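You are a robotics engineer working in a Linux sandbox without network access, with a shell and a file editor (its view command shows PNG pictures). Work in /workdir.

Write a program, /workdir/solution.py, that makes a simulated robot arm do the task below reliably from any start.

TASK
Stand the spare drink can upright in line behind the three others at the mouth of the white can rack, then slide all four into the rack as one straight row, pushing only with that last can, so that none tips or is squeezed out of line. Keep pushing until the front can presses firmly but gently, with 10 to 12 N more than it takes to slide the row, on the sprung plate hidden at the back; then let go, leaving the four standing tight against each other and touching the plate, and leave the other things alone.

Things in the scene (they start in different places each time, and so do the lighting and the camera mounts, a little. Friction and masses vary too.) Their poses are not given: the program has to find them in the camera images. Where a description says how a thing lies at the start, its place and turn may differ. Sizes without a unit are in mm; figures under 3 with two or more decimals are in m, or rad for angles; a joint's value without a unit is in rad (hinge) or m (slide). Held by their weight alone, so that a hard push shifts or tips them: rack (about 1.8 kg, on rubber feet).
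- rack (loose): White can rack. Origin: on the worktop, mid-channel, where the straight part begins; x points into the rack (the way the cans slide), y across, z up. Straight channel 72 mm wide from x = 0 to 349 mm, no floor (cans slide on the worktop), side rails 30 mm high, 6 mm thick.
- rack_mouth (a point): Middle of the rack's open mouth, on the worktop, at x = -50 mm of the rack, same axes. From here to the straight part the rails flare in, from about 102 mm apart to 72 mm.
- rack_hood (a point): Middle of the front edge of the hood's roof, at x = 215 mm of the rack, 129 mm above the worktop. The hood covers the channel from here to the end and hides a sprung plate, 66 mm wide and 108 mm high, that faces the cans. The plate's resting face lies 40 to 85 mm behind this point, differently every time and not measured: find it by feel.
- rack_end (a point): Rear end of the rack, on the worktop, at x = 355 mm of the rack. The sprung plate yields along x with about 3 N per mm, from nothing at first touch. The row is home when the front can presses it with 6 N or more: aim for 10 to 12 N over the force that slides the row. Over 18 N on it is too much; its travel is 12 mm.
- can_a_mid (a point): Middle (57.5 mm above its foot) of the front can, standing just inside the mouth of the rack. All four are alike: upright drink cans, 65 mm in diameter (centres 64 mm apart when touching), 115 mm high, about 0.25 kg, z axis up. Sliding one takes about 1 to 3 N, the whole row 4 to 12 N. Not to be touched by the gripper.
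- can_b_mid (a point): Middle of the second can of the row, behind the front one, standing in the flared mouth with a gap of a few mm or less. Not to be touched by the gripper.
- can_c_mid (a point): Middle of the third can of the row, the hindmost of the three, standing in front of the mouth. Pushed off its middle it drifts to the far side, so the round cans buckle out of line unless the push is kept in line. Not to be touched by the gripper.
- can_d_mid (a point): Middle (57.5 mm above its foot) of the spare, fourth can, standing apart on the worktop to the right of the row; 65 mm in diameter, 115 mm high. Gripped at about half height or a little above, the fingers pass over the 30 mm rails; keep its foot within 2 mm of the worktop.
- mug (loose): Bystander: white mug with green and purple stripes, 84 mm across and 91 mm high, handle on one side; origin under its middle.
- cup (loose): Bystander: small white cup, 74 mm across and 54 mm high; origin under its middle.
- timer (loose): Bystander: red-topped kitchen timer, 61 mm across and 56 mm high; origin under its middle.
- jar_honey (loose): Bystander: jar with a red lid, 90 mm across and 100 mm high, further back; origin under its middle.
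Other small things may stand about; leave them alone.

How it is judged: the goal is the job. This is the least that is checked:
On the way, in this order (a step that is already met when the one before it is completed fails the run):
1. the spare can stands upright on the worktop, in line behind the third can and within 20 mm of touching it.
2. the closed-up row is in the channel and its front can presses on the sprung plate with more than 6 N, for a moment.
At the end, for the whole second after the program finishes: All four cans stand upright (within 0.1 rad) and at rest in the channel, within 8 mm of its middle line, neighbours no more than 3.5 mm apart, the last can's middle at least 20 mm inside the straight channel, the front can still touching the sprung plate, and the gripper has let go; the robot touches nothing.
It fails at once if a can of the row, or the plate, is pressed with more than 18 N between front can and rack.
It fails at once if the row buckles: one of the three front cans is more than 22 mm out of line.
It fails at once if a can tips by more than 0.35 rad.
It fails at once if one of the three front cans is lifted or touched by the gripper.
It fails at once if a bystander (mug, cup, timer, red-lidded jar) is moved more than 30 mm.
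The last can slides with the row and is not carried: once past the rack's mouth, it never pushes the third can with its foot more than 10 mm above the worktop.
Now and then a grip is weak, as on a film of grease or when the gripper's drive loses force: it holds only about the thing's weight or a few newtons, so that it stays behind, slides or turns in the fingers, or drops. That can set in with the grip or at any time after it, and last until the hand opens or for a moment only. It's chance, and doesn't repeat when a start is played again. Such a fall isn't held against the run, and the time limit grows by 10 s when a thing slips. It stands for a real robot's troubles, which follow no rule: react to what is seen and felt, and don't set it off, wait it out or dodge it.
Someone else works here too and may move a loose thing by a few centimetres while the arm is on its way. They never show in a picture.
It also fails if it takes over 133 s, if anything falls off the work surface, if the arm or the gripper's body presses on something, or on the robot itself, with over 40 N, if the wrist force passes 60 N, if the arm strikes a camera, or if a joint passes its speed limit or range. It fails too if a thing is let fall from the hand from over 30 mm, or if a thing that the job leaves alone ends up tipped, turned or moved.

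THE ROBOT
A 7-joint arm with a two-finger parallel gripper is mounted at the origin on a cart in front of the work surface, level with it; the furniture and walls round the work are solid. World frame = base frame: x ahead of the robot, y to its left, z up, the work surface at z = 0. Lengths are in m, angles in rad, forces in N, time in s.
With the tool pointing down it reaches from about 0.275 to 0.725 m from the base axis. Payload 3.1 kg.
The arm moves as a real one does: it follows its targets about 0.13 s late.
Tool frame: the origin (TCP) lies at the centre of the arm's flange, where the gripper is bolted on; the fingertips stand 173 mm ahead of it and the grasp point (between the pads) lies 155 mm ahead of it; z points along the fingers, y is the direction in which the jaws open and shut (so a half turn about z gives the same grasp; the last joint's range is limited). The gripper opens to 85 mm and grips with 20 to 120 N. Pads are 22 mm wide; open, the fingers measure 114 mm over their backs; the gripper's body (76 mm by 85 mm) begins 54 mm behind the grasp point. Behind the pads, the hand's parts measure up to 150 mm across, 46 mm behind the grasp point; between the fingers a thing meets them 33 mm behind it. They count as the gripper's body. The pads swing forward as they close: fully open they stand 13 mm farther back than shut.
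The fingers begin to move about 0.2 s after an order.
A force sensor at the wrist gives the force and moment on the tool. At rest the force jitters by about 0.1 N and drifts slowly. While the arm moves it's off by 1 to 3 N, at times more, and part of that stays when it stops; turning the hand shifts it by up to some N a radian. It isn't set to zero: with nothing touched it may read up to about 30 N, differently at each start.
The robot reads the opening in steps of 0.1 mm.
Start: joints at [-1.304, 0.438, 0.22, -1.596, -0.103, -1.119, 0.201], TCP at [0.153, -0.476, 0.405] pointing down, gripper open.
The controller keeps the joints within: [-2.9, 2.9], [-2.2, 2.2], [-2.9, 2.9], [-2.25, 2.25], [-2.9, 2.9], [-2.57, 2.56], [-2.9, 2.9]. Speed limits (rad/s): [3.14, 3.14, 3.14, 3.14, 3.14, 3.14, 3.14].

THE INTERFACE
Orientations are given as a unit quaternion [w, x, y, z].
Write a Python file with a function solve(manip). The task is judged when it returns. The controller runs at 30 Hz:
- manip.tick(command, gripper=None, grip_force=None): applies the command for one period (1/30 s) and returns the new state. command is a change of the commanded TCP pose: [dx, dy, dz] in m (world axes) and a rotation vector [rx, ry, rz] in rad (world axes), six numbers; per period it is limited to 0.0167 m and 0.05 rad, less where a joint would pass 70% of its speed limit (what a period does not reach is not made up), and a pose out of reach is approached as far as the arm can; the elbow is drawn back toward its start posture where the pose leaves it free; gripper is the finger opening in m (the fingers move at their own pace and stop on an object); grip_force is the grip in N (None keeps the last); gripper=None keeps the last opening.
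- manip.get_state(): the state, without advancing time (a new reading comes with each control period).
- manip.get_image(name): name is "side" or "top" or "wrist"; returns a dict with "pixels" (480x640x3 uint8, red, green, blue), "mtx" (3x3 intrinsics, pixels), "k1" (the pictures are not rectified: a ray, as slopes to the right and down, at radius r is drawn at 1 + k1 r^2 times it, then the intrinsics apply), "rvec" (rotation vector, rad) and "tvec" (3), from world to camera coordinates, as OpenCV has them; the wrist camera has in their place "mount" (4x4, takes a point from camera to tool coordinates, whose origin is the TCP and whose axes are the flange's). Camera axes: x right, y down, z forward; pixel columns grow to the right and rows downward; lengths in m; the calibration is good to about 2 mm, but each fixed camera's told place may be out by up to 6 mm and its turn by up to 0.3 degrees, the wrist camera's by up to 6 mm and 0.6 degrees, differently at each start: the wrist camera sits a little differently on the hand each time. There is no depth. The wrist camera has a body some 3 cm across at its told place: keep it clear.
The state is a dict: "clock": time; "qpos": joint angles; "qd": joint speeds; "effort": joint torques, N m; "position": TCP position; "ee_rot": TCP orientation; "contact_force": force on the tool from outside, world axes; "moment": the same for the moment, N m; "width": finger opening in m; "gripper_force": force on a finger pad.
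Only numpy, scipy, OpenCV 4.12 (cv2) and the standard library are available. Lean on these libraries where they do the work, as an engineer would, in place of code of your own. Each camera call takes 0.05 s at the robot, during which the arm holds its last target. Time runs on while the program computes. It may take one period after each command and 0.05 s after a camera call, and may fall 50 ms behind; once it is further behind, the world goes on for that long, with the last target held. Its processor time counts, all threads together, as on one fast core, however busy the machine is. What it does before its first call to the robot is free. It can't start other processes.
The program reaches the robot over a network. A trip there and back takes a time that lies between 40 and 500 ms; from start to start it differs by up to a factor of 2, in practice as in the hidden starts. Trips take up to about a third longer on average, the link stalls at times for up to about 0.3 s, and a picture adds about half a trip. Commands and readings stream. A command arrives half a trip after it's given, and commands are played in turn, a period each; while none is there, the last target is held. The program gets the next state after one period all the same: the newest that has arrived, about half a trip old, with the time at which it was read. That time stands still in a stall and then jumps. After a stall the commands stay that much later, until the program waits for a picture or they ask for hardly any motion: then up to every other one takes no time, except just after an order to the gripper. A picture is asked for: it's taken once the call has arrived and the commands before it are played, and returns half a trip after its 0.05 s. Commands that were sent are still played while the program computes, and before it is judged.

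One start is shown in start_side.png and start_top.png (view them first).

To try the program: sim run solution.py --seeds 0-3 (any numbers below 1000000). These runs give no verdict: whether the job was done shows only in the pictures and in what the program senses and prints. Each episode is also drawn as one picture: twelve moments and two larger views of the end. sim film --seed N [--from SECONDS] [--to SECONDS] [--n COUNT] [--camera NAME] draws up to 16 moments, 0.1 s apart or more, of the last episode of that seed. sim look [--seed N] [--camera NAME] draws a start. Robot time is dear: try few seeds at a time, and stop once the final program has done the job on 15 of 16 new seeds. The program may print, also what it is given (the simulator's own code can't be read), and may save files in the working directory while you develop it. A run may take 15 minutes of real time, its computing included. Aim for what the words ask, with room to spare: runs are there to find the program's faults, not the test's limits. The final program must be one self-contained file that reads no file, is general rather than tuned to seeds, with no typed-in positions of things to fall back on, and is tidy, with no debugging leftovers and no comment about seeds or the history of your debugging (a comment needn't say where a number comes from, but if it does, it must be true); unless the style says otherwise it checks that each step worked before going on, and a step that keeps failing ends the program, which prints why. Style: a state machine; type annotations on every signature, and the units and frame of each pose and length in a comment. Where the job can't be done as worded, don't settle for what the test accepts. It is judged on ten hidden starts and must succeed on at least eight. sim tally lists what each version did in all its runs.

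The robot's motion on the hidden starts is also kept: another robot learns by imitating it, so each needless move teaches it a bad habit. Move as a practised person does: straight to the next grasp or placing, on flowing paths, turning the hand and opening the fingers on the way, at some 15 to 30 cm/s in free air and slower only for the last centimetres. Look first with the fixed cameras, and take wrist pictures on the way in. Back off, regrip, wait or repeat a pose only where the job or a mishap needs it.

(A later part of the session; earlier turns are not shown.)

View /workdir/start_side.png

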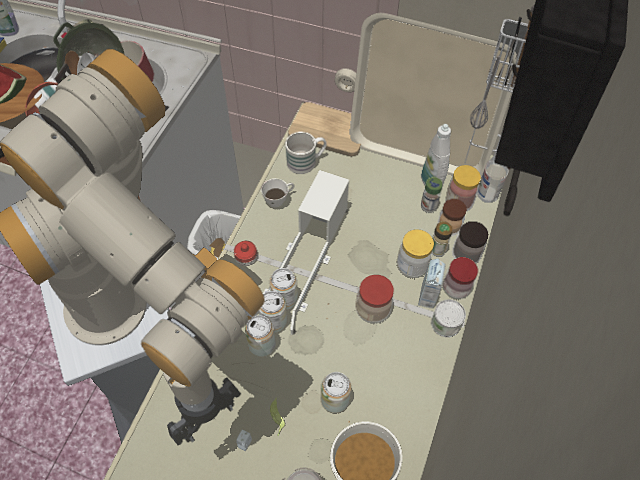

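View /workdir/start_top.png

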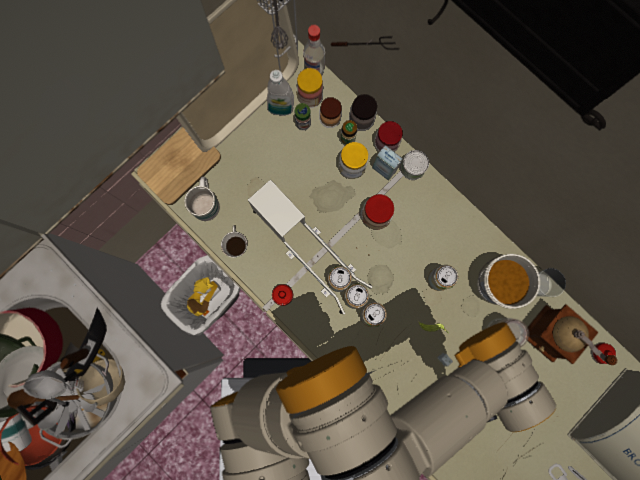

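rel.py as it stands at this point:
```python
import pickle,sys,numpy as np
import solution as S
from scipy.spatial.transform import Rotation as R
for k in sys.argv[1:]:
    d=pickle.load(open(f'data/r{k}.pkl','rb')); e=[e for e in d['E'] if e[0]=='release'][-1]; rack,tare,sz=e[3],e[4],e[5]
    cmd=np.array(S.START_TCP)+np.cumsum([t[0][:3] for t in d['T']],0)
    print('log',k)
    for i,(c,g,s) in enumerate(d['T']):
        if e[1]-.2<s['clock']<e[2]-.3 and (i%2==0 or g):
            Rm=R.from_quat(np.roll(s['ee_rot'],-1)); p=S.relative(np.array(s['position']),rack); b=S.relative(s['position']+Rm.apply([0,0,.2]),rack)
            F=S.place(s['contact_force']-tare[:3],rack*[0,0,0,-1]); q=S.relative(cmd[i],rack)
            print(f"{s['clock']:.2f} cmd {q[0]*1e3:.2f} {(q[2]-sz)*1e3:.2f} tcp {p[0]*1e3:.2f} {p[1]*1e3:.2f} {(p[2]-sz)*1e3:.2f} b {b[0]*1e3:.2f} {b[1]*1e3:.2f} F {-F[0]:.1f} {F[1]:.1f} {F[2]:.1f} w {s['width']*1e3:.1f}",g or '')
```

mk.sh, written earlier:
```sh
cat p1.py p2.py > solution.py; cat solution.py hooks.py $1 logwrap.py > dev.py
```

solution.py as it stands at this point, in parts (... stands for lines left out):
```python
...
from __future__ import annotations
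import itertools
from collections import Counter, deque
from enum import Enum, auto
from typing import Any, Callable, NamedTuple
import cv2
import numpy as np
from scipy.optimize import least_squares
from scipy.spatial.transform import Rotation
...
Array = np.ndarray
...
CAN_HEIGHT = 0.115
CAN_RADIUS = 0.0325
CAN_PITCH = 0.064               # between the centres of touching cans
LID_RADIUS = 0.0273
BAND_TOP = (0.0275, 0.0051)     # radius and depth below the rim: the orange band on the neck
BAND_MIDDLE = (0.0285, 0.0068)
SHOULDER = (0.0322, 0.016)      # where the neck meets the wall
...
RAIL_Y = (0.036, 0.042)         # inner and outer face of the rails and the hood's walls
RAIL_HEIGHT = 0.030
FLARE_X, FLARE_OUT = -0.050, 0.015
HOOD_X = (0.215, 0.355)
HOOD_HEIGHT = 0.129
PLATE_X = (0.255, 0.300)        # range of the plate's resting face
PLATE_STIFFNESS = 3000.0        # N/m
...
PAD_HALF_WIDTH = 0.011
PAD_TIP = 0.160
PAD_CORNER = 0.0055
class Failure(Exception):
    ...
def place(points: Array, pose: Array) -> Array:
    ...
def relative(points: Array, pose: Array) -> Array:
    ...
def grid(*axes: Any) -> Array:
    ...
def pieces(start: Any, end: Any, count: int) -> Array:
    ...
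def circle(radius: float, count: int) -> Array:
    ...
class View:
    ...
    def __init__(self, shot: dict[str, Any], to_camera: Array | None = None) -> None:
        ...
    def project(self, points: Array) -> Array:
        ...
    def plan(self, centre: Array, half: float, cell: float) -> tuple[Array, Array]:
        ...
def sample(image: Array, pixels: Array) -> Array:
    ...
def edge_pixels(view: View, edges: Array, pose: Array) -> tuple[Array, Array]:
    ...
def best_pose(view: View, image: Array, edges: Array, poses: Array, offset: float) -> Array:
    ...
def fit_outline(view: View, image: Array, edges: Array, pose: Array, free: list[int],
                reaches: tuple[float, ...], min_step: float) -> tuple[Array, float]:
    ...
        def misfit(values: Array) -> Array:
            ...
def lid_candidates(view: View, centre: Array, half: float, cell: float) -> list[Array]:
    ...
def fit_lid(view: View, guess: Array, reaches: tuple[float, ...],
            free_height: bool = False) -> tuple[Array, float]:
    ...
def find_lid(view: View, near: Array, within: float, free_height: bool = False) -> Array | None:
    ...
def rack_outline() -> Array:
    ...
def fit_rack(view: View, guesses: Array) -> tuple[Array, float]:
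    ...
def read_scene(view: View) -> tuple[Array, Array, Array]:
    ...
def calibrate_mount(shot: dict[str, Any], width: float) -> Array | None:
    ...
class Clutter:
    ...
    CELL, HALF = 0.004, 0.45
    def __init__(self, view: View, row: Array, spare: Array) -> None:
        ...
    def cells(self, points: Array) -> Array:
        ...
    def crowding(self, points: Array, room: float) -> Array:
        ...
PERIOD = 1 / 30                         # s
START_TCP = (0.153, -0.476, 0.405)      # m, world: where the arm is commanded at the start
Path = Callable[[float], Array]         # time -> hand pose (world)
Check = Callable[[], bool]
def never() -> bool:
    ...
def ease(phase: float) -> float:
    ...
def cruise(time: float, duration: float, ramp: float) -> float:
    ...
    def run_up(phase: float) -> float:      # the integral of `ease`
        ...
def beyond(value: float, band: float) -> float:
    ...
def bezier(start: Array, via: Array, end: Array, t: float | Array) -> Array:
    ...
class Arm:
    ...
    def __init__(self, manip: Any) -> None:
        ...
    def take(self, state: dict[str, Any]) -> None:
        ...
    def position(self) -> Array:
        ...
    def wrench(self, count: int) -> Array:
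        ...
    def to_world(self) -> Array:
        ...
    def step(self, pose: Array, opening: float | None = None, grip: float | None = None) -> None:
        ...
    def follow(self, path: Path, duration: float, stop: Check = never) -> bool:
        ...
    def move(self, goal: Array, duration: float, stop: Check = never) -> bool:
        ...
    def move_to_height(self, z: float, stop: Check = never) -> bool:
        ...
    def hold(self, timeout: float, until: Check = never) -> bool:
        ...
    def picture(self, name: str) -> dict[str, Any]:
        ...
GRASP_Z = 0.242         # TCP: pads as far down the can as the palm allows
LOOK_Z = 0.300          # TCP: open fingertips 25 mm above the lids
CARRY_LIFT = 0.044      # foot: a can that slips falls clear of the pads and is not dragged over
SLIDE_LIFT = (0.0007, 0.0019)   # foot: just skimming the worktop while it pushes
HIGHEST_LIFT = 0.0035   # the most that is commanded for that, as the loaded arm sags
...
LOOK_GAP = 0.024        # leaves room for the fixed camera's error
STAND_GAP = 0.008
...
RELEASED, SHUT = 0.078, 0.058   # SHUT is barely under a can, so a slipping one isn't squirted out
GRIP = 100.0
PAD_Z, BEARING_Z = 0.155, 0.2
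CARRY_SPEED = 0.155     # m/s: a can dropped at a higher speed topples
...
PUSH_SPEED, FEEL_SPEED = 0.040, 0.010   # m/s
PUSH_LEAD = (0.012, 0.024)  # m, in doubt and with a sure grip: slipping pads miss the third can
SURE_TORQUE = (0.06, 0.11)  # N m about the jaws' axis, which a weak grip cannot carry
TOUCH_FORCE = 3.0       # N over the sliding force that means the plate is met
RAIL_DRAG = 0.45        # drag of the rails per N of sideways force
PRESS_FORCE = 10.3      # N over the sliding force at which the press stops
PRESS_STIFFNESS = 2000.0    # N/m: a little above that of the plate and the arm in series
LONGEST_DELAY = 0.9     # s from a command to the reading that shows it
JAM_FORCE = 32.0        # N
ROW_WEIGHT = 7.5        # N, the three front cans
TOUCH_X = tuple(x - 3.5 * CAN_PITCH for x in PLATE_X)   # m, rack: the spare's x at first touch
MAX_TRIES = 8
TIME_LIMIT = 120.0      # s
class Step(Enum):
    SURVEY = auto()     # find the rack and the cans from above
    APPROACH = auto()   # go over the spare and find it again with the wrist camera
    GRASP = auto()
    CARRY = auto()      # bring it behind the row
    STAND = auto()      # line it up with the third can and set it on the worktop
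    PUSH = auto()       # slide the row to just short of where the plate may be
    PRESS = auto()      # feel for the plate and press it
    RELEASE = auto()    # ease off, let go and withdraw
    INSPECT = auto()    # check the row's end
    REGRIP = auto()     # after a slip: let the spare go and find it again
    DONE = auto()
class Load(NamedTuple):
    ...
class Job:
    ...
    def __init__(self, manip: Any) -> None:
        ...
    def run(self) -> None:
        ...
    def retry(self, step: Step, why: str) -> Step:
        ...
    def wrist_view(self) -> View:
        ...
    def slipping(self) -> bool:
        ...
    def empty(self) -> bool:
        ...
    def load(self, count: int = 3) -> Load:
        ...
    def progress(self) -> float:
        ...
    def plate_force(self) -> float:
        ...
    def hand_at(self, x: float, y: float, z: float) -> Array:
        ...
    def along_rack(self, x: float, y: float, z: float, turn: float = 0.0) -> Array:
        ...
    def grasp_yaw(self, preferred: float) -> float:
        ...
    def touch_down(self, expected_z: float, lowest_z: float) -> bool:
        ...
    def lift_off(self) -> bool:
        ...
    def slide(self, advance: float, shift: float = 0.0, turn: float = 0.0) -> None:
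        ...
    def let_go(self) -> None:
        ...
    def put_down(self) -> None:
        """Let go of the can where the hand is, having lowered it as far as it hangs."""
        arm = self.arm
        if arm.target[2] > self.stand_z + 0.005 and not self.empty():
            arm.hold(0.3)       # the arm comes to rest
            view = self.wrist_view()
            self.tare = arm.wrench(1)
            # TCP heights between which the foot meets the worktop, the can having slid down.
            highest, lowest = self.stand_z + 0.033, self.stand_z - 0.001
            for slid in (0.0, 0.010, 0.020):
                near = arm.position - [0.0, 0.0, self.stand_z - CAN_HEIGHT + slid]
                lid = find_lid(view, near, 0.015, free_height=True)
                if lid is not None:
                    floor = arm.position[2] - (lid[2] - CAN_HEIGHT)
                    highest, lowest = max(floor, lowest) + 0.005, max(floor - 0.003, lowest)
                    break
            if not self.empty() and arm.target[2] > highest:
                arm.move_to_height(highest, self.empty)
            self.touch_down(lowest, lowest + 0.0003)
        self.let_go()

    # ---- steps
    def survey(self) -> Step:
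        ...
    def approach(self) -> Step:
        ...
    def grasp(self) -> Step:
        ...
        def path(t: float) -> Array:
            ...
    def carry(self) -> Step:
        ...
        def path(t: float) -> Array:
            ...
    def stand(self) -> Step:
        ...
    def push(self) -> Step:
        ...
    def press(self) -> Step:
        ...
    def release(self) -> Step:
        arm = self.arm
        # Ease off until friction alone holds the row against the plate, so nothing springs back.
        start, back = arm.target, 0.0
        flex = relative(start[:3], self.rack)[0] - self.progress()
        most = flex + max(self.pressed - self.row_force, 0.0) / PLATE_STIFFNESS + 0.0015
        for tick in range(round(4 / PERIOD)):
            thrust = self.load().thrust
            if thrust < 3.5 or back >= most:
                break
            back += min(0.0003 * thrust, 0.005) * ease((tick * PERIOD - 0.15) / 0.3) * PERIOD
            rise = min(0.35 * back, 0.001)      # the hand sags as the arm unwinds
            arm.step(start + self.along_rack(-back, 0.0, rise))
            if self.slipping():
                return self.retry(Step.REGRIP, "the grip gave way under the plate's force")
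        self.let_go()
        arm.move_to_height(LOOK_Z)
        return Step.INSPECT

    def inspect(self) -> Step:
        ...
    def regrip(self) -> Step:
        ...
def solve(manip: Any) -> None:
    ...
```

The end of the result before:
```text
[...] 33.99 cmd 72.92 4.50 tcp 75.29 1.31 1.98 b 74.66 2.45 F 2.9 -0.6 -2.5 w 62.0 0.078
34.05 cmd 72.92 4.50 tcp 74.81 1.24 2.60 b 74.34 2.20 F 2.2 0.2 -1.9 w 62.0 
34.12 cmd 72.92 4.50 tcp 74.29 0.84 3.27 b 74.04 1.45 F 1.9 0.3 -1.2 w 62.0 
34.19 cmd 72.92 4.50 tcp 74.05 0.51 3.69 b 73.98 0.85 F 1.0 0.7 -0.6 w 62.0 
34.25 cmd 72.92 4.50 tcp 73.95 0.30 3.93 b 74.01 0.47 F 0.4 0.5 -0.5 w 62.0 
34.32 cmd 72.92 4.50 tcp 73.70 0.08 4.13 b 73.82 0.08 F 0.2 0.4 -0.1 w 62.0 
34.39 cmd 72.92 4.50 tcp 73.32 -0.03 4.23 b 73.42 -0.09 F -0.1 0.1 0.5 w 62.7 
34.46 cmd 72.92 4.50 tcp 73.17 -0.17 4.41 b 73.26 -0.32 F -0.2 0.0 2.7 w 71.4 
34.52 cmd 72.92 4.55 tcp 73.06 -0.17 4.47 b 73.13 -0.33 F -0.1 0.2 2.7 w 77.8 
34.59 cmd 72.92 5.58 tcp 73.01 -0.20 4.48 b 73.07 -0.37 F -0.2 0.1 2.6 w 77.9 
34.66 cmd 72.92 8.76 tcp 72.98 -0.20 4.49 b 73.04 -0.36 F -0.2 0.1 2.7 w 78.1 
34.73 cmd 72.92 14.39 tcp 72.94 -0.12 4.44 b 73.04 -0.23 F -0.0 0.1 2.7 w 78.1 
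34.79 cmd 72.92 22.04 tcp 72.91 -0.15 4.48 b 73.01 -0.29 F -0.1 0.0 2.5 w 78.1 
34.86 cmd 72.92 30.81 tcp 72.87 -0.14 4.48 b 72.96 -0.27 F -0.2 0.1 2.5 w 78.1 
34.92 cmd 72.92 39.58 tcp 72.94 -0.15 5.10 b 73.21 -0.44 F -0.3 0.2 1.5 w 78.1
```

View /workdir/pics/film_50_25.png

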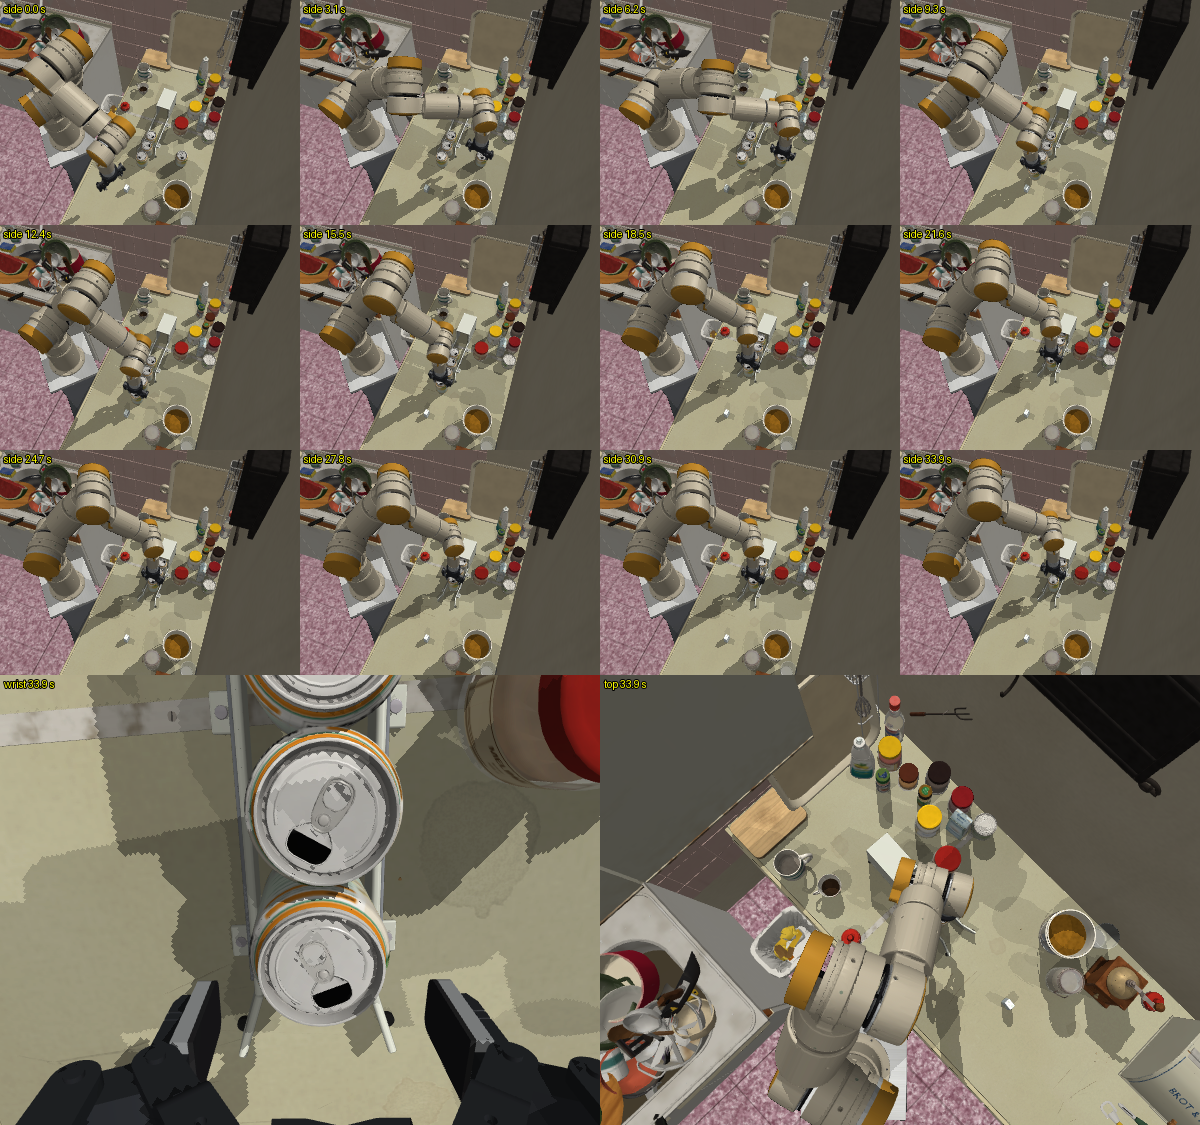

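```bash
cd /workdir && python3 - <<'E'
s=open('p2.py').read()
i=s.index("        start, back = arm.target, 0.0\n"); j=s.index("        self.let_go()\n        arm.move_to_height(LOOK_Z)\n        return Step.INSPECT")
s=s[:i]+'''        start, back, furthest = arm.target, 0.0, self.progress()
        recoil = max(self.pressed - self.row_force, 0.0) / PLATE_STIFFNESS
        most = relative(start[:3], self.rack)[0] - furthest + recoil + 0.003
        for tick in range(round(6 / PERIOD)):
            thrust, furthest = self.load().thrust, max(furthest, self.progress())
            if thrust < 3.5 or back >= most:
                break
            back += min(0.0003 * thrust, 0.005) * ease((tick * PERIOD - 0.15) / 0.3) * PERIOD
            rise = min(0.35 * back, 0.001)      # the hand sags as the arm unwinds
            arm.step(start + self.along_rack(-back, 0.0, rise))
            if self.slipping():
                return self.retry(Step.REGRIP, "the grip gave way under the plate's force")
        # The joints stick until the command is well past: set the can down where the row stops.
        excess = max(furthest - recoil - relative(arm.target[:3], self.rack)[0], 0.0)
        drop = arm.target[2] - self.stand_z - SLIDE_LIFT[0]
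        arm.move(arm.target + self.along_rack(excess, 0.0, -drop), 0.25)
'''+s[j:]
open('p2.py','w').write(s)
E
sh mk.sh; sim run dev.py --seeds 18,19,25 2>&1 | grep -v -e survey -e approach -e grasp| cut -c1-200
```

```text
seed 18: ran (35.89 s, 0.32 s of it while the program computed)
  peaks (forces smoothed over 0.04 s; joint_speed as a share of its limit): {'wrist_N': 16.12, 'joint_speed': 0.22}; upsets: ['can_d was moved 35 mm at 2.9 s']
  printed:
      9.5 stand off [-3.6 -8. ] z 242.74
     12.3 push max 6.3 at -18 sup 1.6 med [ 5.4  1.2 -0.3]
     19.0 press x [ 77.9   1.  244.6] row 4.2 load [15.7 -0.6  1.5 -0.6  0.7] turn -0.03
    Done: plate pressed with 10.4 N over the 4.2 N that slide the row; last gap 1.7 mm.
    log 37
seed 19: ran (37.3 s, 0.47 s of it while the program computed)
  peaks (forces smoothed over 0.04 s; joint_speed as a share of its limit): {'wrist_N': 28.75, 'joint_speed': 0.28}
  printed:
      7.4 stand off [-5.2 -6.9] z 242.82
      9.7 push max 7.5 at -126 sup 1.9 med [6.2 1.1 0.8]
     15.9 press x [ 77.3   0.7 243.6] row 6.0 load [21.1 -1.6  5.5  2.4  0.8] turn 0.18
    Done: plate pressed with 10.5 N over the 6.0 N that slide the row; last gap -0.6 mm.
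    log 38
seed 25: ran (34.77 s, 0.43 s of it while the program computed)
  peaks (forces smoothed over 0.04 s; joint_speed as a share of its limit): {'wrist_N': 14.27, 'joint_speed': 0.29}
  printed:
      8.6 stand off [4.1 1.1] z 242.69
     11.6 push max 4.8 at -75 sup 2.1 med [ 3.3 -0.1  0.3]
     18.9 press x [ 71.1   0.4 244.2] row 3.3 load [13.7  0.5 -0.2  0.7  0.6] turn 0.00
    Done: plate pressed with 10.3 N over the 3.3 N that slide the row; last gap 1.5 mm.
    log 36
seed 18 drawn, picture: /workdir/pics/film_53_18.png
seed 19 drawn, picture: /workdir/pics/film_53_19.png
seed 25 drawn, picture: /workdir/pics/film_53_25.png
3 run
```

```bash
cd /workdir && python3 rel.py 37 | tail -32;  python3 rel.py 36 | tail -36; python3 chk.py 36 37 38; python3 - <<'E'
import pickle,numpy as np,cv2,solution as S
from scipy.spatial.transform import Rotation as R
ims=[]
for k in (36,37,38):
    d=pickle.load(open(f'data/r{k}.pkl','rb')); W=[i for i in d['I'] if i[0]=='wrist']
    mount=S.calibrate_mount(W[0][2],W[0][3]['width']); _,_,shot,s=W[-1]
    T=np.eye(4);T[:3,:3]=R.from_quat(np.roll(s['ee_rot'],-1)).as_matrix();T[:3,3]=s['position']
    v=S.View(shot,np.linalg.inv(T@mount)); rack=d['E'][-1][3]; b=S.relative(np.array([*s['position'][:2],.115]),rack)
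    im=cv2.resize(shot['pixels'][...,::-1],None,fx=2,fy=2,interpolation=cv2.INTER_CUBIC)
    for fh in (False,True):
      for dx in (0,.064):
        l=S.find_lid(v,S.place(b+[dx,0,0],rack),.03,fh); print(k,fh,(S.relative(l,rack)*1e3).round(1))
        if not fh:
          for p in v.project(l+S.circle(S.LID_RADIUS,60)): cv2.circle(im,tuple(np.rint(p*2+.5).astype(int)),1,(0,0,255),-1)
    ims.append(im[:800,440:940])
cv2.imwrite('pics/w.png',np.hstack(ims))
E
```

View /workdir/pics/w.png

```text
30.89 cmd 74.38 3.89 tcp 78.03 1.09 1.53 b 77.02 2.32 F 9.9 -2.2 3.9 w 62.0 
30.96 cmd 74.18 3.89 tcp 77.97 1.13 1.44 b 77.00 2.40 F 9.1 -2.4 3.8 w 62.0 
31.03 cmd 74.00 3.89 tcp 77.90 1.21 1.30 b 76.97 2.54 F 7.7 -2.5 2.8 w 62.0 
31.10 cmd 73.84 3.89 tcp 77.82 1.32 1.15 b 76.91 2.74 F 6.8 -2.5 1.8 w 62.0 
31.17 cmd 73.70 3.89 tcp 77.72 1.44 1.01 b 76.82 2.93 F 5.9 -2.4 1.5 w 62.0 
31.22 cmd 73.57 3.89 tcp 77.64 1.52 0.92 b 76.73 3.08 F 5.5 -2.4 1.1 w 62.0 
31.30 cmd 73.46 3.89 tcp 77.48 1.64 0.79 b 76.56 3.28 F 5.0 -2.1 0.8 w 62.0 
31.37 cmd 73.36 3.89 tcp 77.37 1.63 0.71 b 76.49 3.24 F 5.0 -1.8 1.1 w 62.0 
31.43 cmd 73.26 3.89 tcp 77.26 1.64 0.64 b 76.40 3.25 F 4.6 -1.9 1.2 w 62.0 
31.50 cmd 73.17 3.89 tcp 77.10 1.63 0.58 b 76.36 3.16 F 4.2 -1.5 1.2 w 62.0 
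31.57 cmd 73.08 3.89 tcp 76.70 1.74 0.77 b 76.22 3.15 F 2.7 -0.4 -1.3 w 62.0 
31.63 cmd 73.30 3.56 tcp 76.21 1.72 1.36 b 75.97 2.93 F 1.2 0.3 -0.5 w 62.0 
31.69 cmd 74.13 2.29 tcp 75.76 1.32 2.09 b 75.78 2.16 F 0.6 0.2 -0.0 w 62.0 
31.75 cmd 74.96 1.03 tcp 75.29 0.85 2.71 b 75.51 1.36 F 0.1 -0.1 -0.1 w 62.0 
31.81 cmd 75.18 0.70 tcp 74.84 0.61 3.08 b 75.14 0.97 F 0.3 0.1 -0.2 w 62.0 
31.87 cmd 75.18 0.70 tcp 74.35 0.51 3.22 b 74.63 0.82 F 0.3 0.4 0.1 w 62.0 0.078
31.89 cmd 75.18 0.70 tcp 74.16 0.45 3.27 b 74.39 0.72 F 0.3 0.3 0.1 w 62.0 
31.96 cmd 75.18 0.70 tcp 73.77 0.31 3.36 b 73.93 0.49 F 0.2 0.2 0.1 w 62.0 
32.02 cmd 75.18 0.70 tcp 73.56 0.23 3.37 b 73.71 0.37 F 0.3 0.1 -0.1 w 62.0 
32.08 cmd 75.18 0.70 tcp 73.63 0.12 3.34 b 73.81 0.14 F 0.1 0.3 -0.1 w 62.0 
32.17 cmd 75.18 0.70 tcp 73.89 -0.39 3.45 b 74.28 -0.87 F -0.0 0.2 0.1 w 62.0 
32.23 cmd 75.18 0.70 tcp 73.94 -0.65 3.46 b 74.40 -1.36 F 0.1 0.1 0.0 w 62.0 
32.30 cmd 75.18 0.70 tcp 74.07 -0.77 3.26 b 74.56 -1.56 F -0.0 0.2 0.3 w 62.0 
32.36 cmd 75.18 0.70 tcp 73.95 -0.60 2.49 b 74.32 -1.15 F 0.0 0.3 0.1 w 62.0 
32.43 cmd 75.18 0.70 tcp 73.88 -0.54 1.72 b 74.13 -0.85 F 0.1 0.2 1.9 w 69.0 
32.49 cmd 75.18 0.74 tcp 73.85 -0.47 1.35 b 74.01 -0.67 F 0.1 0.2 2.2 w 76.7 
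32.56 cmd 75.18 1.72 tcp 73.79 -0.38 0.92 b 73.88 -0.43 F 0.0 0.1 1.8 w 77.9 
32.62 cmd 75.18 4.78 tcp 73.83 -0.31 0.68 b 73.87 -0.28 F 0.3 0.0 1.9 w 78.1 
32.70 cmd 75.18 10.25 tcp 74.38 0.00 0.45 b 74.41 0.11 F -0.2 0.1 2.1 w 78.1 
32.77 cmd 75.18 17.81 tcp 74.70 0.19 0.35 b 74.70 0.33 F -0.0 0.2 2.2 w 78.1 
32.83 cmd 75.18 26.68 tcp 74.89 0.30 0.28 b 74.89 0.46 F -0.1 0.2 1.9 w 78.1 
32.88 cmd 75.18 35.82 tcp 75.05 0.38 0.23 b 75.03 0.56 F 0.2 0.2 2.0 w 78.1 
29.09 cmd 68.37 2.89 tcp 71.66 0.36 1.52 b 70.61 0.86 F 12.7 0.7 -0.3 w 61.9 
29.16 cmd 68.11 2.89 tcp 71.66 0.36 1.51 b 70.61 0.87 F 12.6 0.6 -0.1 w 61.9 
29.23 cmd 67.86 2.89 tcp 71.65 0.36 1.52 b 70.60 0.87 F 12.7 0.7 -0.2 w 61.9 
29.29 cmd 67.61 2.89 tcp 71.55 0.24 1.51 b 70.58 0.71 F 11.2 0.5 -0.6 w 61.9 
29.35 cmd 67.38 2.89 tcp 71.49 0.19 1.50 b 70.55 0.65 F 10.4 0.5 -0.7 w 61.9 
29.42 cmd 67.17 2.89 tcp 71.43 0.11 1.50 b 70.54 0.56 F 9.6 0.4 -0.9 w 61.9 
29.48 cmd 66.97 2.89 tcp 71.37 0.06 1.49 b 70.51 0.49 F 8.9 0.5 -1.1 w 61.9 
29.55 cmd 66.79 2.89 tcp 71.30 -0.01 1.48 b 70.49 0.41 F 8.2 0.4 -1.2 w 61.9 
29.63 cmd 66.62 2.89 tcp 71.22 0.01 1.43 b 70.45 0.45 F 6.8 0.1 -1.2 w 61.9 
29.70 cmd 66.48 2.89 tcp 71.10 0.08 1.34 b 70.34 0.56 F 6.2 0.1 -1.0 w 61.9 
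29.75 cmd 66.35 2.89 tcp 71.05 0.08 1.32 b 70.31 0.55 F 5.7 0.0 -1.0 w 61.9 
29.82 cmd 66.23 2.89 tcp 71.01 0.09 1.28 b 70.29 0.59 F 5.5 -0.2 -0.5 w 61.9 
29.90 cmd 66.12 2.89 tcp 70.92 0.09 1.23 b 70.24 0.62 F 4.9 -0.1 -0.3 w 61.9 
29.96 cmd 66.02 2.89 tcp 70.81 0.13 1.18 b 70.13 0.68 F 4.8 -0.2 -0.3 w 61.9 
30.02 cmd 65.93 2.89 tcp 70.48 0.30 1.02 b 69.78 0.97 F 3.8 -0.0 0.1 w 61.9 
30.09 cmd 65.92 2.85 tcp 69.83 0.43 0.66 b 69.30 1.12 F 1.2 -0.1 0.1 w 61.9 
30.15 cmd 66.54 2.29 tcp 69.20 0.44 0.77 b 68.79 1.03 F 0.4 0.1 -0.6 w 61.9 
30.23 cmd 67.62 1.30 tcp 68.22 0.16 1.52 b 67.92 0.43 F -0.1 -0.1 -0.2 w 61.9 
30.30 cmd 68.25 0.74 tcp 67.64 0.01 2.01 b 67.48 0.11 F 0.1 -0.2 -0.0 w 61.9 
30.36 cmd 68.29 0.70 tcp 67.25 0.03 2.22 b 67.20 0.11 F 0.1 0.0 0.0 w 61.9 0.078
30.43 cmd 68.29 0.70 tcp 66.86 0.04 2.35 b 66.86 0.10 F 0.1 0.0 -0.1 w 61.9 
30.49 cmd 68.29 0.70 tcp 66.63 0.04 2.40 b 66.66 0.10 F 0.0 0.0 -0.1 w 61.9 
30.56 cmd 68.29 0.70 tcp 66.47 0.06 2.44 b 66.53 0.10 F -0.0 0.0 -0.0 w 61.9 
30.60 cmd 68.29 0.70 tcp 66.41 0.05 2.44 b 66.49 0.08 F 0.1 0.1 -0.1 w 61.9 
30.69 cmd 68.29 0.70 tcp 66.61 -0.08 2.41 b 66.81 -0.22 F -0.3 0.1 -0.1 w 61.9 
30.77 cmd 68.29 0.70 tcp 66.68 -0.31 2.43 b 67.01 -0.67 F -0.2 0.1 -0.3 w 61.9 
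30.82 cmd 68.29 0.70 tcp 66.76 -0.38 2.41 b 67.15 -0.82 F 0.1 0.0 -0.0 w 61.9 
30.90 cmd 68.29 0.70 tcp 66.80 -0.43 2.43 b 67.22 -0.92 F 0.1 0.0 -0.0 w 61.9 
30.94 cmd 68.29 0.70 tcp 66.78 -0.44 2.42 b 67.21 -0.94 F 0.1 -0.0 -0.0 w 61.9 
31.03 cmd 68.29 0.70 tcp 66.82 -0.51 2.18 b 67.22 -0.98 F -0.0 -0.4 2.6 w 72.2 
31.09 cmd 68.29 1.03 tcp 67.02 -0.18 1.54 b 67.33 -0.38 F 0.1 0.5 2.4 w 77.8 
31.16 cmd 68.29 2.95 tcp 67.60 0.09 1.02 b 67.87 0.06 F 0.1 0.3 2.4 w 77.9 
31.20 cmd 68.29 7.23 tcp 67.80 0.24 0.77 b 68.03 0.29 F 0.1 0.1 2.5 w 78.1 
31.28 cmd 68.29 13.82 tcp 67.84 0.41 0.47 b 67.94 0.56 F 0.2 0.1 2.4 w 78.1 
31.35 cmd 68.29 22.16 tcp 67.91 0.49 0.34 b 67.96 0.69 F 0.3 0.2 2.6 w 78.1 
31.43 cmd 68.29 31.31 tcp 68.05 0.56 0.23 b 68.08 0.79 F 0.1 0.1 2.5 w 78.1 
36 hood end shift [ 0.2 -0.1] yaw mrad 1 share 0.38 | flare y [1.6] 0.88 [66. -1.] [131.4  -2.8] None 
37 hood end shift [1.4 0.2] yaw mrad 1 share 0.38 | flare y [0.7] 0.5 [73.1 -1.3] [138.7   3. ] None 
38 hood end shift [2.9 0.2] yaw mrad -1 share 0.43 | flare y [-1.2] 0.96 [72.9 -0.9] [136.2   2.2] None 
36 False [ 66.  -1. 115.]
36 False [131.4  -2.8 115. ]
36 True [ 66.5  -0.9 116.1]
36 True [131.4  -2.8 116.7]
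37 False [ 73.1  -1.3 115. ]
37 False [138.7   3.  115. ]
37 True [ 73.2  -1.3 115.3]
37 True [138.7   3.  114.6]
38 False [ 72.9  -0.9 115. ]
38 False [136.2   2.2 115. ]
38 True [ 73.2  -0.9 115.6]
38 True [136.2   2.2 115.7]
```

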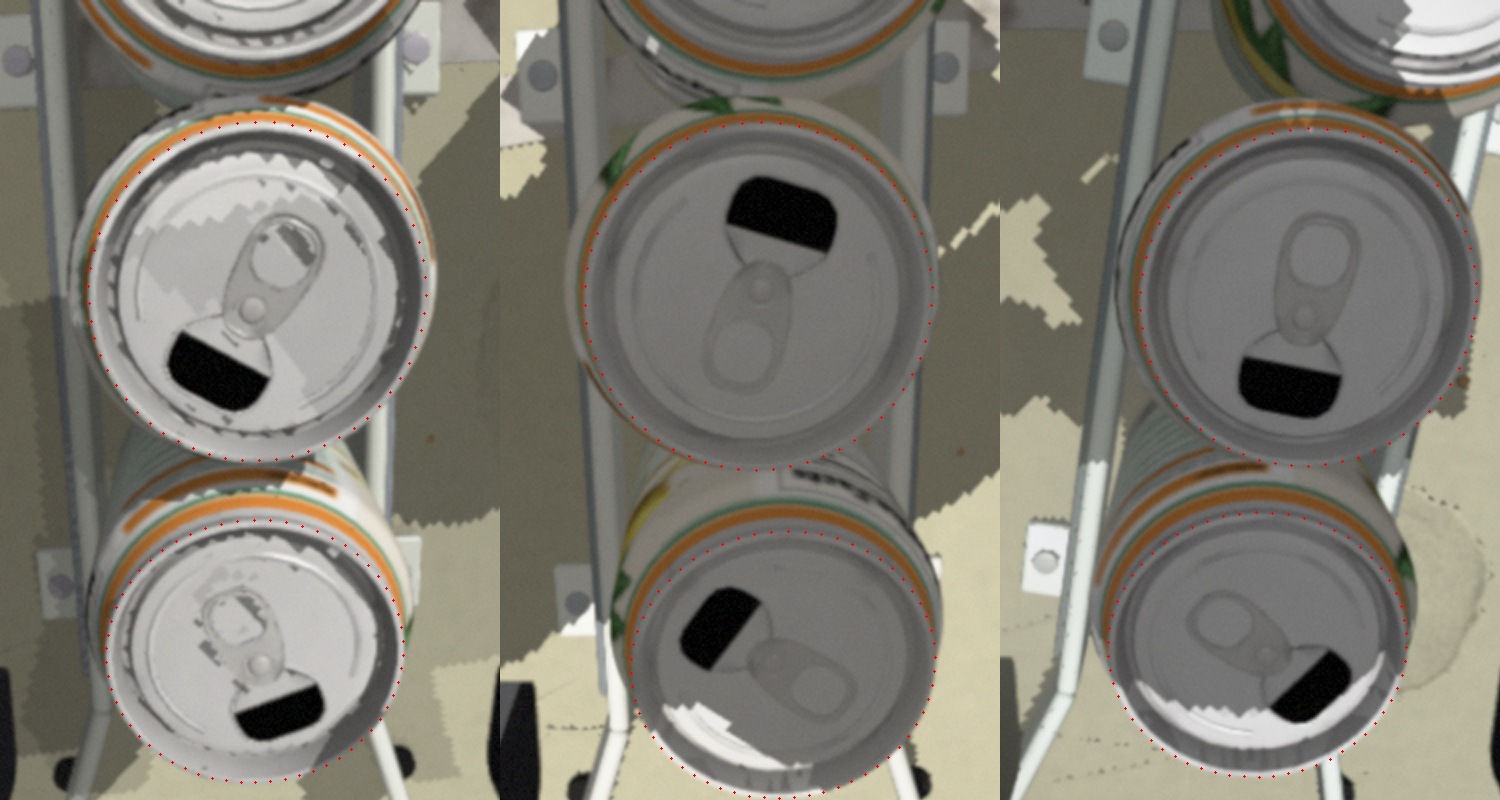

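```bash
cd /workdir && python3 - <<'E'
s=open('p2.py').read()
a="""        excess = max(furthest - recoil - relative(arm.target[:3], self.rack)[0], 0.0)
        drop = arm.target[2] - self.stand_z - SLIDE_LIFT[0]
        arm.move(arm.target + self.along_rack(excess, 0.0, -drop), 0.25)
"""
b="""        excess = max(furthest - recoil + 0.0005 - relative(arm.target[:3], self.rack)[0], 0.0)
        drop = arm.target[2] - self.stand_z - SLIDE_LIFT[0]
        arm.move(arm.target + self.along_rack(excess, 0.0, -drop), 0.25)
        arm.hold(0.7)
"""
assert a in s
open('p2.py','w').write(s.replace(a,b))
E
sh mk.sh; sim run dev.py --seeds 18,25 2>&1 | grep -v -e survey -e approach -e grasp| cut -c1-200; python3 rel.py 39 | tail -34;  python3 rel.py 40 | tail -34
```

```text
seed 18: ran (37.39 s, 0.3 s of it while the program computed)
  peaks (forces smoothed over 0.04 s; joint_speed as a share of its limit): {'wrist_N': 16.23, 'joint_speed': 0.22}; upsets: ['can_d was moved 35 mm at 2.9 s']
  printed:
      9.5 stand off [-3.6 -8. ] z 242.72
     12.3 push max 6.4 at -17 sup 1.5 med [ 5.3  1.2 -0.3]
     19.0 press x [ 78.2   1.1 244.5] row 4.2 load [15.8 -1.1  1.2 -1.5  0.7] turn -0.03
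    Done: plate pressed with 10.4 N over the 4.2 N that slide the row; last gap 0.2 mm.
    log 40
seed 25: ran (35.28 s, 0.3 s of it while the program computed)
  peaks (forces smoothed over 0.04 s; joint_speed as a share of its limit): {'wrist_N': 14.41, 'joint_speed': 0.29}
  printed:
      8.5 stand off [3.9 1.2] z 242.70
     11.5 push max 5.0 at -74 sup 2.3 med [3.1 0.1 0.4]
     18.8 press x [ 71.1   0.4 244.4] row 3.2 load [13.7  0.6 -0.   0.5  0.6] turn 0.00
    Done: plate pressed with 10.3 N over the 3.2 N that slide the row; last gap 0.3 mm.
    log 39
seed 18 drawn, picture: /workdir/pics/film_55_18.png
seed 25 drawn, picture: /workdir/pics/film_55_25.png
2 run
29.82 cmd 66.02 3.02 tcp 70.46 0.28 1.15 b 69.74 0.93 F 3.9 -0.4 0.4 w 61.9 
29.88 cmd 65.94 3.02 tcp 69.86 0.39 0.82 b 69.28 1.08 F 1.2 -0.2 0.4 w 61.9 
29.94 cmd 66.23 2.78 tcp 69.29 0.41 0.93 b 68.83 0.98 F 0.8 0.2 -0.2 w 61.9 
30.00 cmd 67.32 1.86 tcp 68.55 0.23 1.45 b 68.19 0.59 F 0.2 0.2 -0.1 w 61.9 
30.07 cmd 68.41 0.94 tcp 67.91 0.07 2.04 b 67.76 0.22 F 0.2 0.1 0.0 w 61.9 
30.13 cmd 68.70 0.70 tcp 67.48 0.04 2.31 b 67.42 0.14 F 0.2 0.1 0.1 w 61.9 
30.22 cmd 68.70 0.70 tcp 66.98 0.03 2.48 b 66.97 0.08 F 0.1 0.1 0.2 w 61.9 
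30.28 cmd 68.70 0.70 tcp 66.72 0.05 2.54 b 66.76 0.10 F 0.2 -0.0 0.2 w 61.9 
30.34 cmd 68.70 0.70 tcp 66.56 0.06 2.57 b 66.62 0.11 F 0.1 0.3 0.2 w 61.9 
30.42 cmd 68.70 0.70 tcp 66.45 0.06 2.57 b 66.53 0.09 F 0.1 0.2 0.0 w 61.9 
30.48 cmd 68.70 0.70 tcp 66.58 0.00 2.54 b 66.73 -0.05 F -0.0 0.0 0.1 w 61.9 
30.54 cmd 68.70 0.70 tcp 66.69 -0.20 2.57 b 66.96 -0.45 F 0.1 0.0 0.3 w 61.9 
30.58 cmd 68.70 0.70 tcp 66.72 -0.31 2.57 b 67.06 -0.67 F 0.2 0.1 0.3 w 61.9 
30.68 cmd 68.70 0.70 tcp 66.85 -0.41 2.57 b 67.27 -0.89 F -0.1 0.1 0.1 w 61.9 
30.75 cmd 68.70 0.70 tcp 66.82 -0.45 2.54 b 67.25 -0.95 F 0.1 0.2 0.4 w 61.9 
30.82 cmd 68.70 0.70 tcp 66.96 -0.28 2.00 b 67.33 -0.61 F 0.4 -0.2 0.3 w 61.9 
30.88 cmd 68.70 0.70 tcp 67.57 0.12 1.25 b 67.87 0.07 F 0.3 0.1 -0.1 w 61.9 0.078
30.94 cmd 68.70 0.70 tcp 67.98 0.36 0.82 b 68.23 0.46 F 0.4 -0.1 0.2 w 61.9 
31.02 cmd 68.70 0.70 tcp 68.34 0.60 0.41 b 68.51 0.85 F 0.9 -0.0 0.7 w 61.9 
31.07 cmd 68.70 0.70 tcp 68.32 0.67 0.28 b 68.43 0.96 F 0.3 0.2 0.3 w 61.9 
31.14 cmd 68.70 0.70 tcp 68.35 0.75 0.16 b 68.40 1.07 F 0.2 0.2 0.2 w 61.9 
31.18 cmd 68.70 0.70 tcp 68.40 0.78 0.11 b 68.44 1.12 F 0.5 0.2 0.5 w 61.9 
31.26 cmd 68.70 0.70 tcp 68.43 0.81 0.06 b 68.44 1.17 F 0.6 0.1 0.5 w 61.9 
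31.34 cmd 68.70 0.70 tcp 68.47 0.72 0.09 b 68.47 1.05 F 0.9 0.5 0.3 w 61.9 
31.42 cmd 68.70 0.70 tcp 68.46 0.50 0.18 b 68.49 0.75 F 1.0 0.3 0.1 w 61.9 
31.46 cmd 68.70 0.70 tcp 68.47 0.45 0.19 b 68.50 0.68 F 1.2 0.4 -0.1 w 61.9 
31.54 cmd 68.70 0.70 tcp 68.68 0.16 0.45 b 68.81 0.19 F -0.0 0.0 2.9 w 71.1 
31.58 cmd 68.70 0.74 tcp 68.76 0.09 0.55 b 68.92 0.08 F 0.0 0.2 3.2 w 76.7 
31.68 cmd 68.70 1.72 tcp 68.59 0.01 0.49 b 68.64 -0.02 F 0.3 0.3 2.6 w 77.9 
31.72 cmd 68.70 4.78 tcp 68.66 -0.08 0.59 b 68.72 -0.18 F 0.1 0.2 2.7 w 78.1 
31.79 cmd 68.70 10.26 tcp 68.65 0.00 0.49 b 68.69 -0.04 F 0.1 0.3 2.4 w 78.1 
31.88 cmd 68.70 17.82 tcp 68.63 -0.06 0.57 b 68.68 -0.14 F 0.2 0.1 2.7 w 78.1 
31.94 cmd 68.70 26.69 tcp 68.67 -0.02 0.52 b 68.72 -0.07 F 0.3 0.2 2.6 w 78.1 
32.02 cmd 68.70 35.84 tcp 68.62 -0.05 0.55 b 68.66 -0.12 F 0.3 0.1 2.6 w 78.1 
32.26 cmd 73.70 3.95 tcp 77.55 1.64 0.67 b 76.72 3.27 F 4.3 -1.4 1.1 w 62.0 
32.33 cmd 73.61 3.95 tcp 77.34 1.71 0.64 b 76.72 3.23 F 3.1 -0.8 -0.2 w 62.0 
32.40 cmd 73.61 3.90 tcp 76.89 1.87 0.95 b 76.51 3.29 F 2.3 0.3 -1.2 w 62.0 
32.47 cmd 74.26 3.05 tcp 76.41 1.64 1.71 b 76.30 2.75 F 1.4 0.5 -0.7 w 62.0 
32.52 cmd 75.38 1.59 tcp 75.92 1.18 2.40 b 76.04 1.93 F 0.5 0.5 -0.2 w 62.0 
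32.60 cmd 76.02 0.75 tcp 75.37 0.66 3.05 b 75.66 1.05 F -0.0 0.1 -0.5 w 62.0 
32.66 cmd 76.06 0.70 tcp 74.84 0.40 3.32 b 75.06 0.63 F 0.2 0.1 -0.2 w 62.0 
32.73 cmd 76.06 0.70 tcp 74.32 0.30 3.43 b 74.48 0.48 F -0.1 0.1 -0.2 w 62.0 
32.80 cmd 76.06 0.70 tcp 74.04 0.25 3.45 b 74.17 0.40 F -0.1 0.3 -0.2 w 62.0 
32.85 cmd 76.06 0.70 tcp 73.98 0.15 3.43 b 74.11 0.22 F 0.2 0.2 -0.1 w 62.0 
32.92 cmd 76.06 0.70 tcp 74.22 -0.10 3.47 b 74.45 -0.30 F -0.0 0.3 -0.1 w 62.0 
32.99 cmd 76.06 0.70 tcp 74.32 -0.55 3.54 b 74.69 -1.15 F 0.0 0.0 -0.2 w 62.0 
33.06 cmd 76.06 0.70 tcp 74.40 -0.74 3.49 b 74.82 -1.51 F 0.2 0.1 0.2 w 62.0 
33.13 cmd 76.06 0.70 tcp 74.39 -0.62 2.65 b 74.71 -1.18 F -0.1 0.2 -0.2 w 62.0 
33.20 cmd 76.06 0.70 tcp 74.24 -0.48 1.81 b 74.42 -0.76 F 0.1 0.1 -0.3 w 62.0 
33.26 cmd 76.06 0.70 tcp 74.24 -0.36 1.25 b 74.32 -0.45 F 0.1 0.1 -0.0 w 62.0 
33.33 cmd 76.06 0.70 tcp 74.21 -0.25 0.79 b 74.19 -0.19 F 0.4 -0.1 -0.0 w 62.0 
33.37 cmd 76.06 0.70 tcp 74.41 -0.11 0.61 b 74.37 0.00 F 0.4 -0.3 -0.1 w 62.0 0.078
33.40 cmd 76.06 0.70 tcp 74.71 0.04 0.49 b 74.66 0.19 F 0.3 0.0 0.1 w 62.0 
33.45 cmd 76.06 0.70 tcp 75.07 0.25 0.36 b 75.00 0.45 F 0.1 0.1 -0.1 w 62.0 
33.52 cmd 76.06 0.70 tcp 75.37 0.42 0.24 b 75.28 0.66 F 0.1 0.1 -0.0 w 62.0 
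33.58 cmd 76.06 0.70 tcp 75.55 0.52 0.17 b 75.45 0.78 F -0.0 0.1 -0.3 w 62.0 
33.64 cmd 76.06 0.70 tcp 75.69 0.61 0.11 b 75.58 0.89 F -0.0 0.0 -0.2 w 62.0 
33.73 cmd 76.06 0.70 tcp 75.78 0.66 0.07 b 75.66 0.95 F 0.2 -0.0 0.1 w 62.0 
33.80 cmd 76.06 0.70 tcp 75.82 0.64 0.08 b 75.70 0.94 F 0.3 0.2 -0.1 w 62.0 
33.86 cmd 76.06 0.70 tcp 75.91 0.46 0.17 b 75.83 0.68 F 0.6 0.1 -0.1 w 62.0 
33.93 cmd 76.06 0.70 tcp 76.07 0.15 0.33 b 76.13 0.17 F 0.3 -0.1 2.3 w 69.0 
34.00 cmd 76.06 0.74 tcp 76.30 -0.04 0.51 b 76.47 -0.19 F 0.1 0.1 2.3 w 77.2 
34.07 cmd 76.06 1.72 tcp 76.21 -0.03 0.41 b 76.35 -0.14 F 0.4 0.2 2.0 w 77.9 
34.13 cmd 76.06 4.78 tcp 76.26 -0.09 0.51 b 76.43 -0.24 F 0.2 -0.1 2.1 w 78.1 
34.20 cmd 76.06 10.26 tcp 76.27 -0.03 0.44 b 76.43 -0.14 F 0.1 0.1 2.0 w 78.1 
34.25 cmd 76.06 17.82 tcp 76.19 -0.11 0.48 b 76.30 -0.27 F 0.1 -0.0 2.0 w 78.1 
34.33 cmd 76.06 26.69 tcp 76.21 -0.15 0.51 b 76.30 -0.35 F 0.1 0.0 2.0 w 78.1 
34.40 cmd 76.06 35.83 tcp 76.20 -0.13 0.49 b 76.29 -0.32 F 0.2 -0.1 2.1 w 78.1
```

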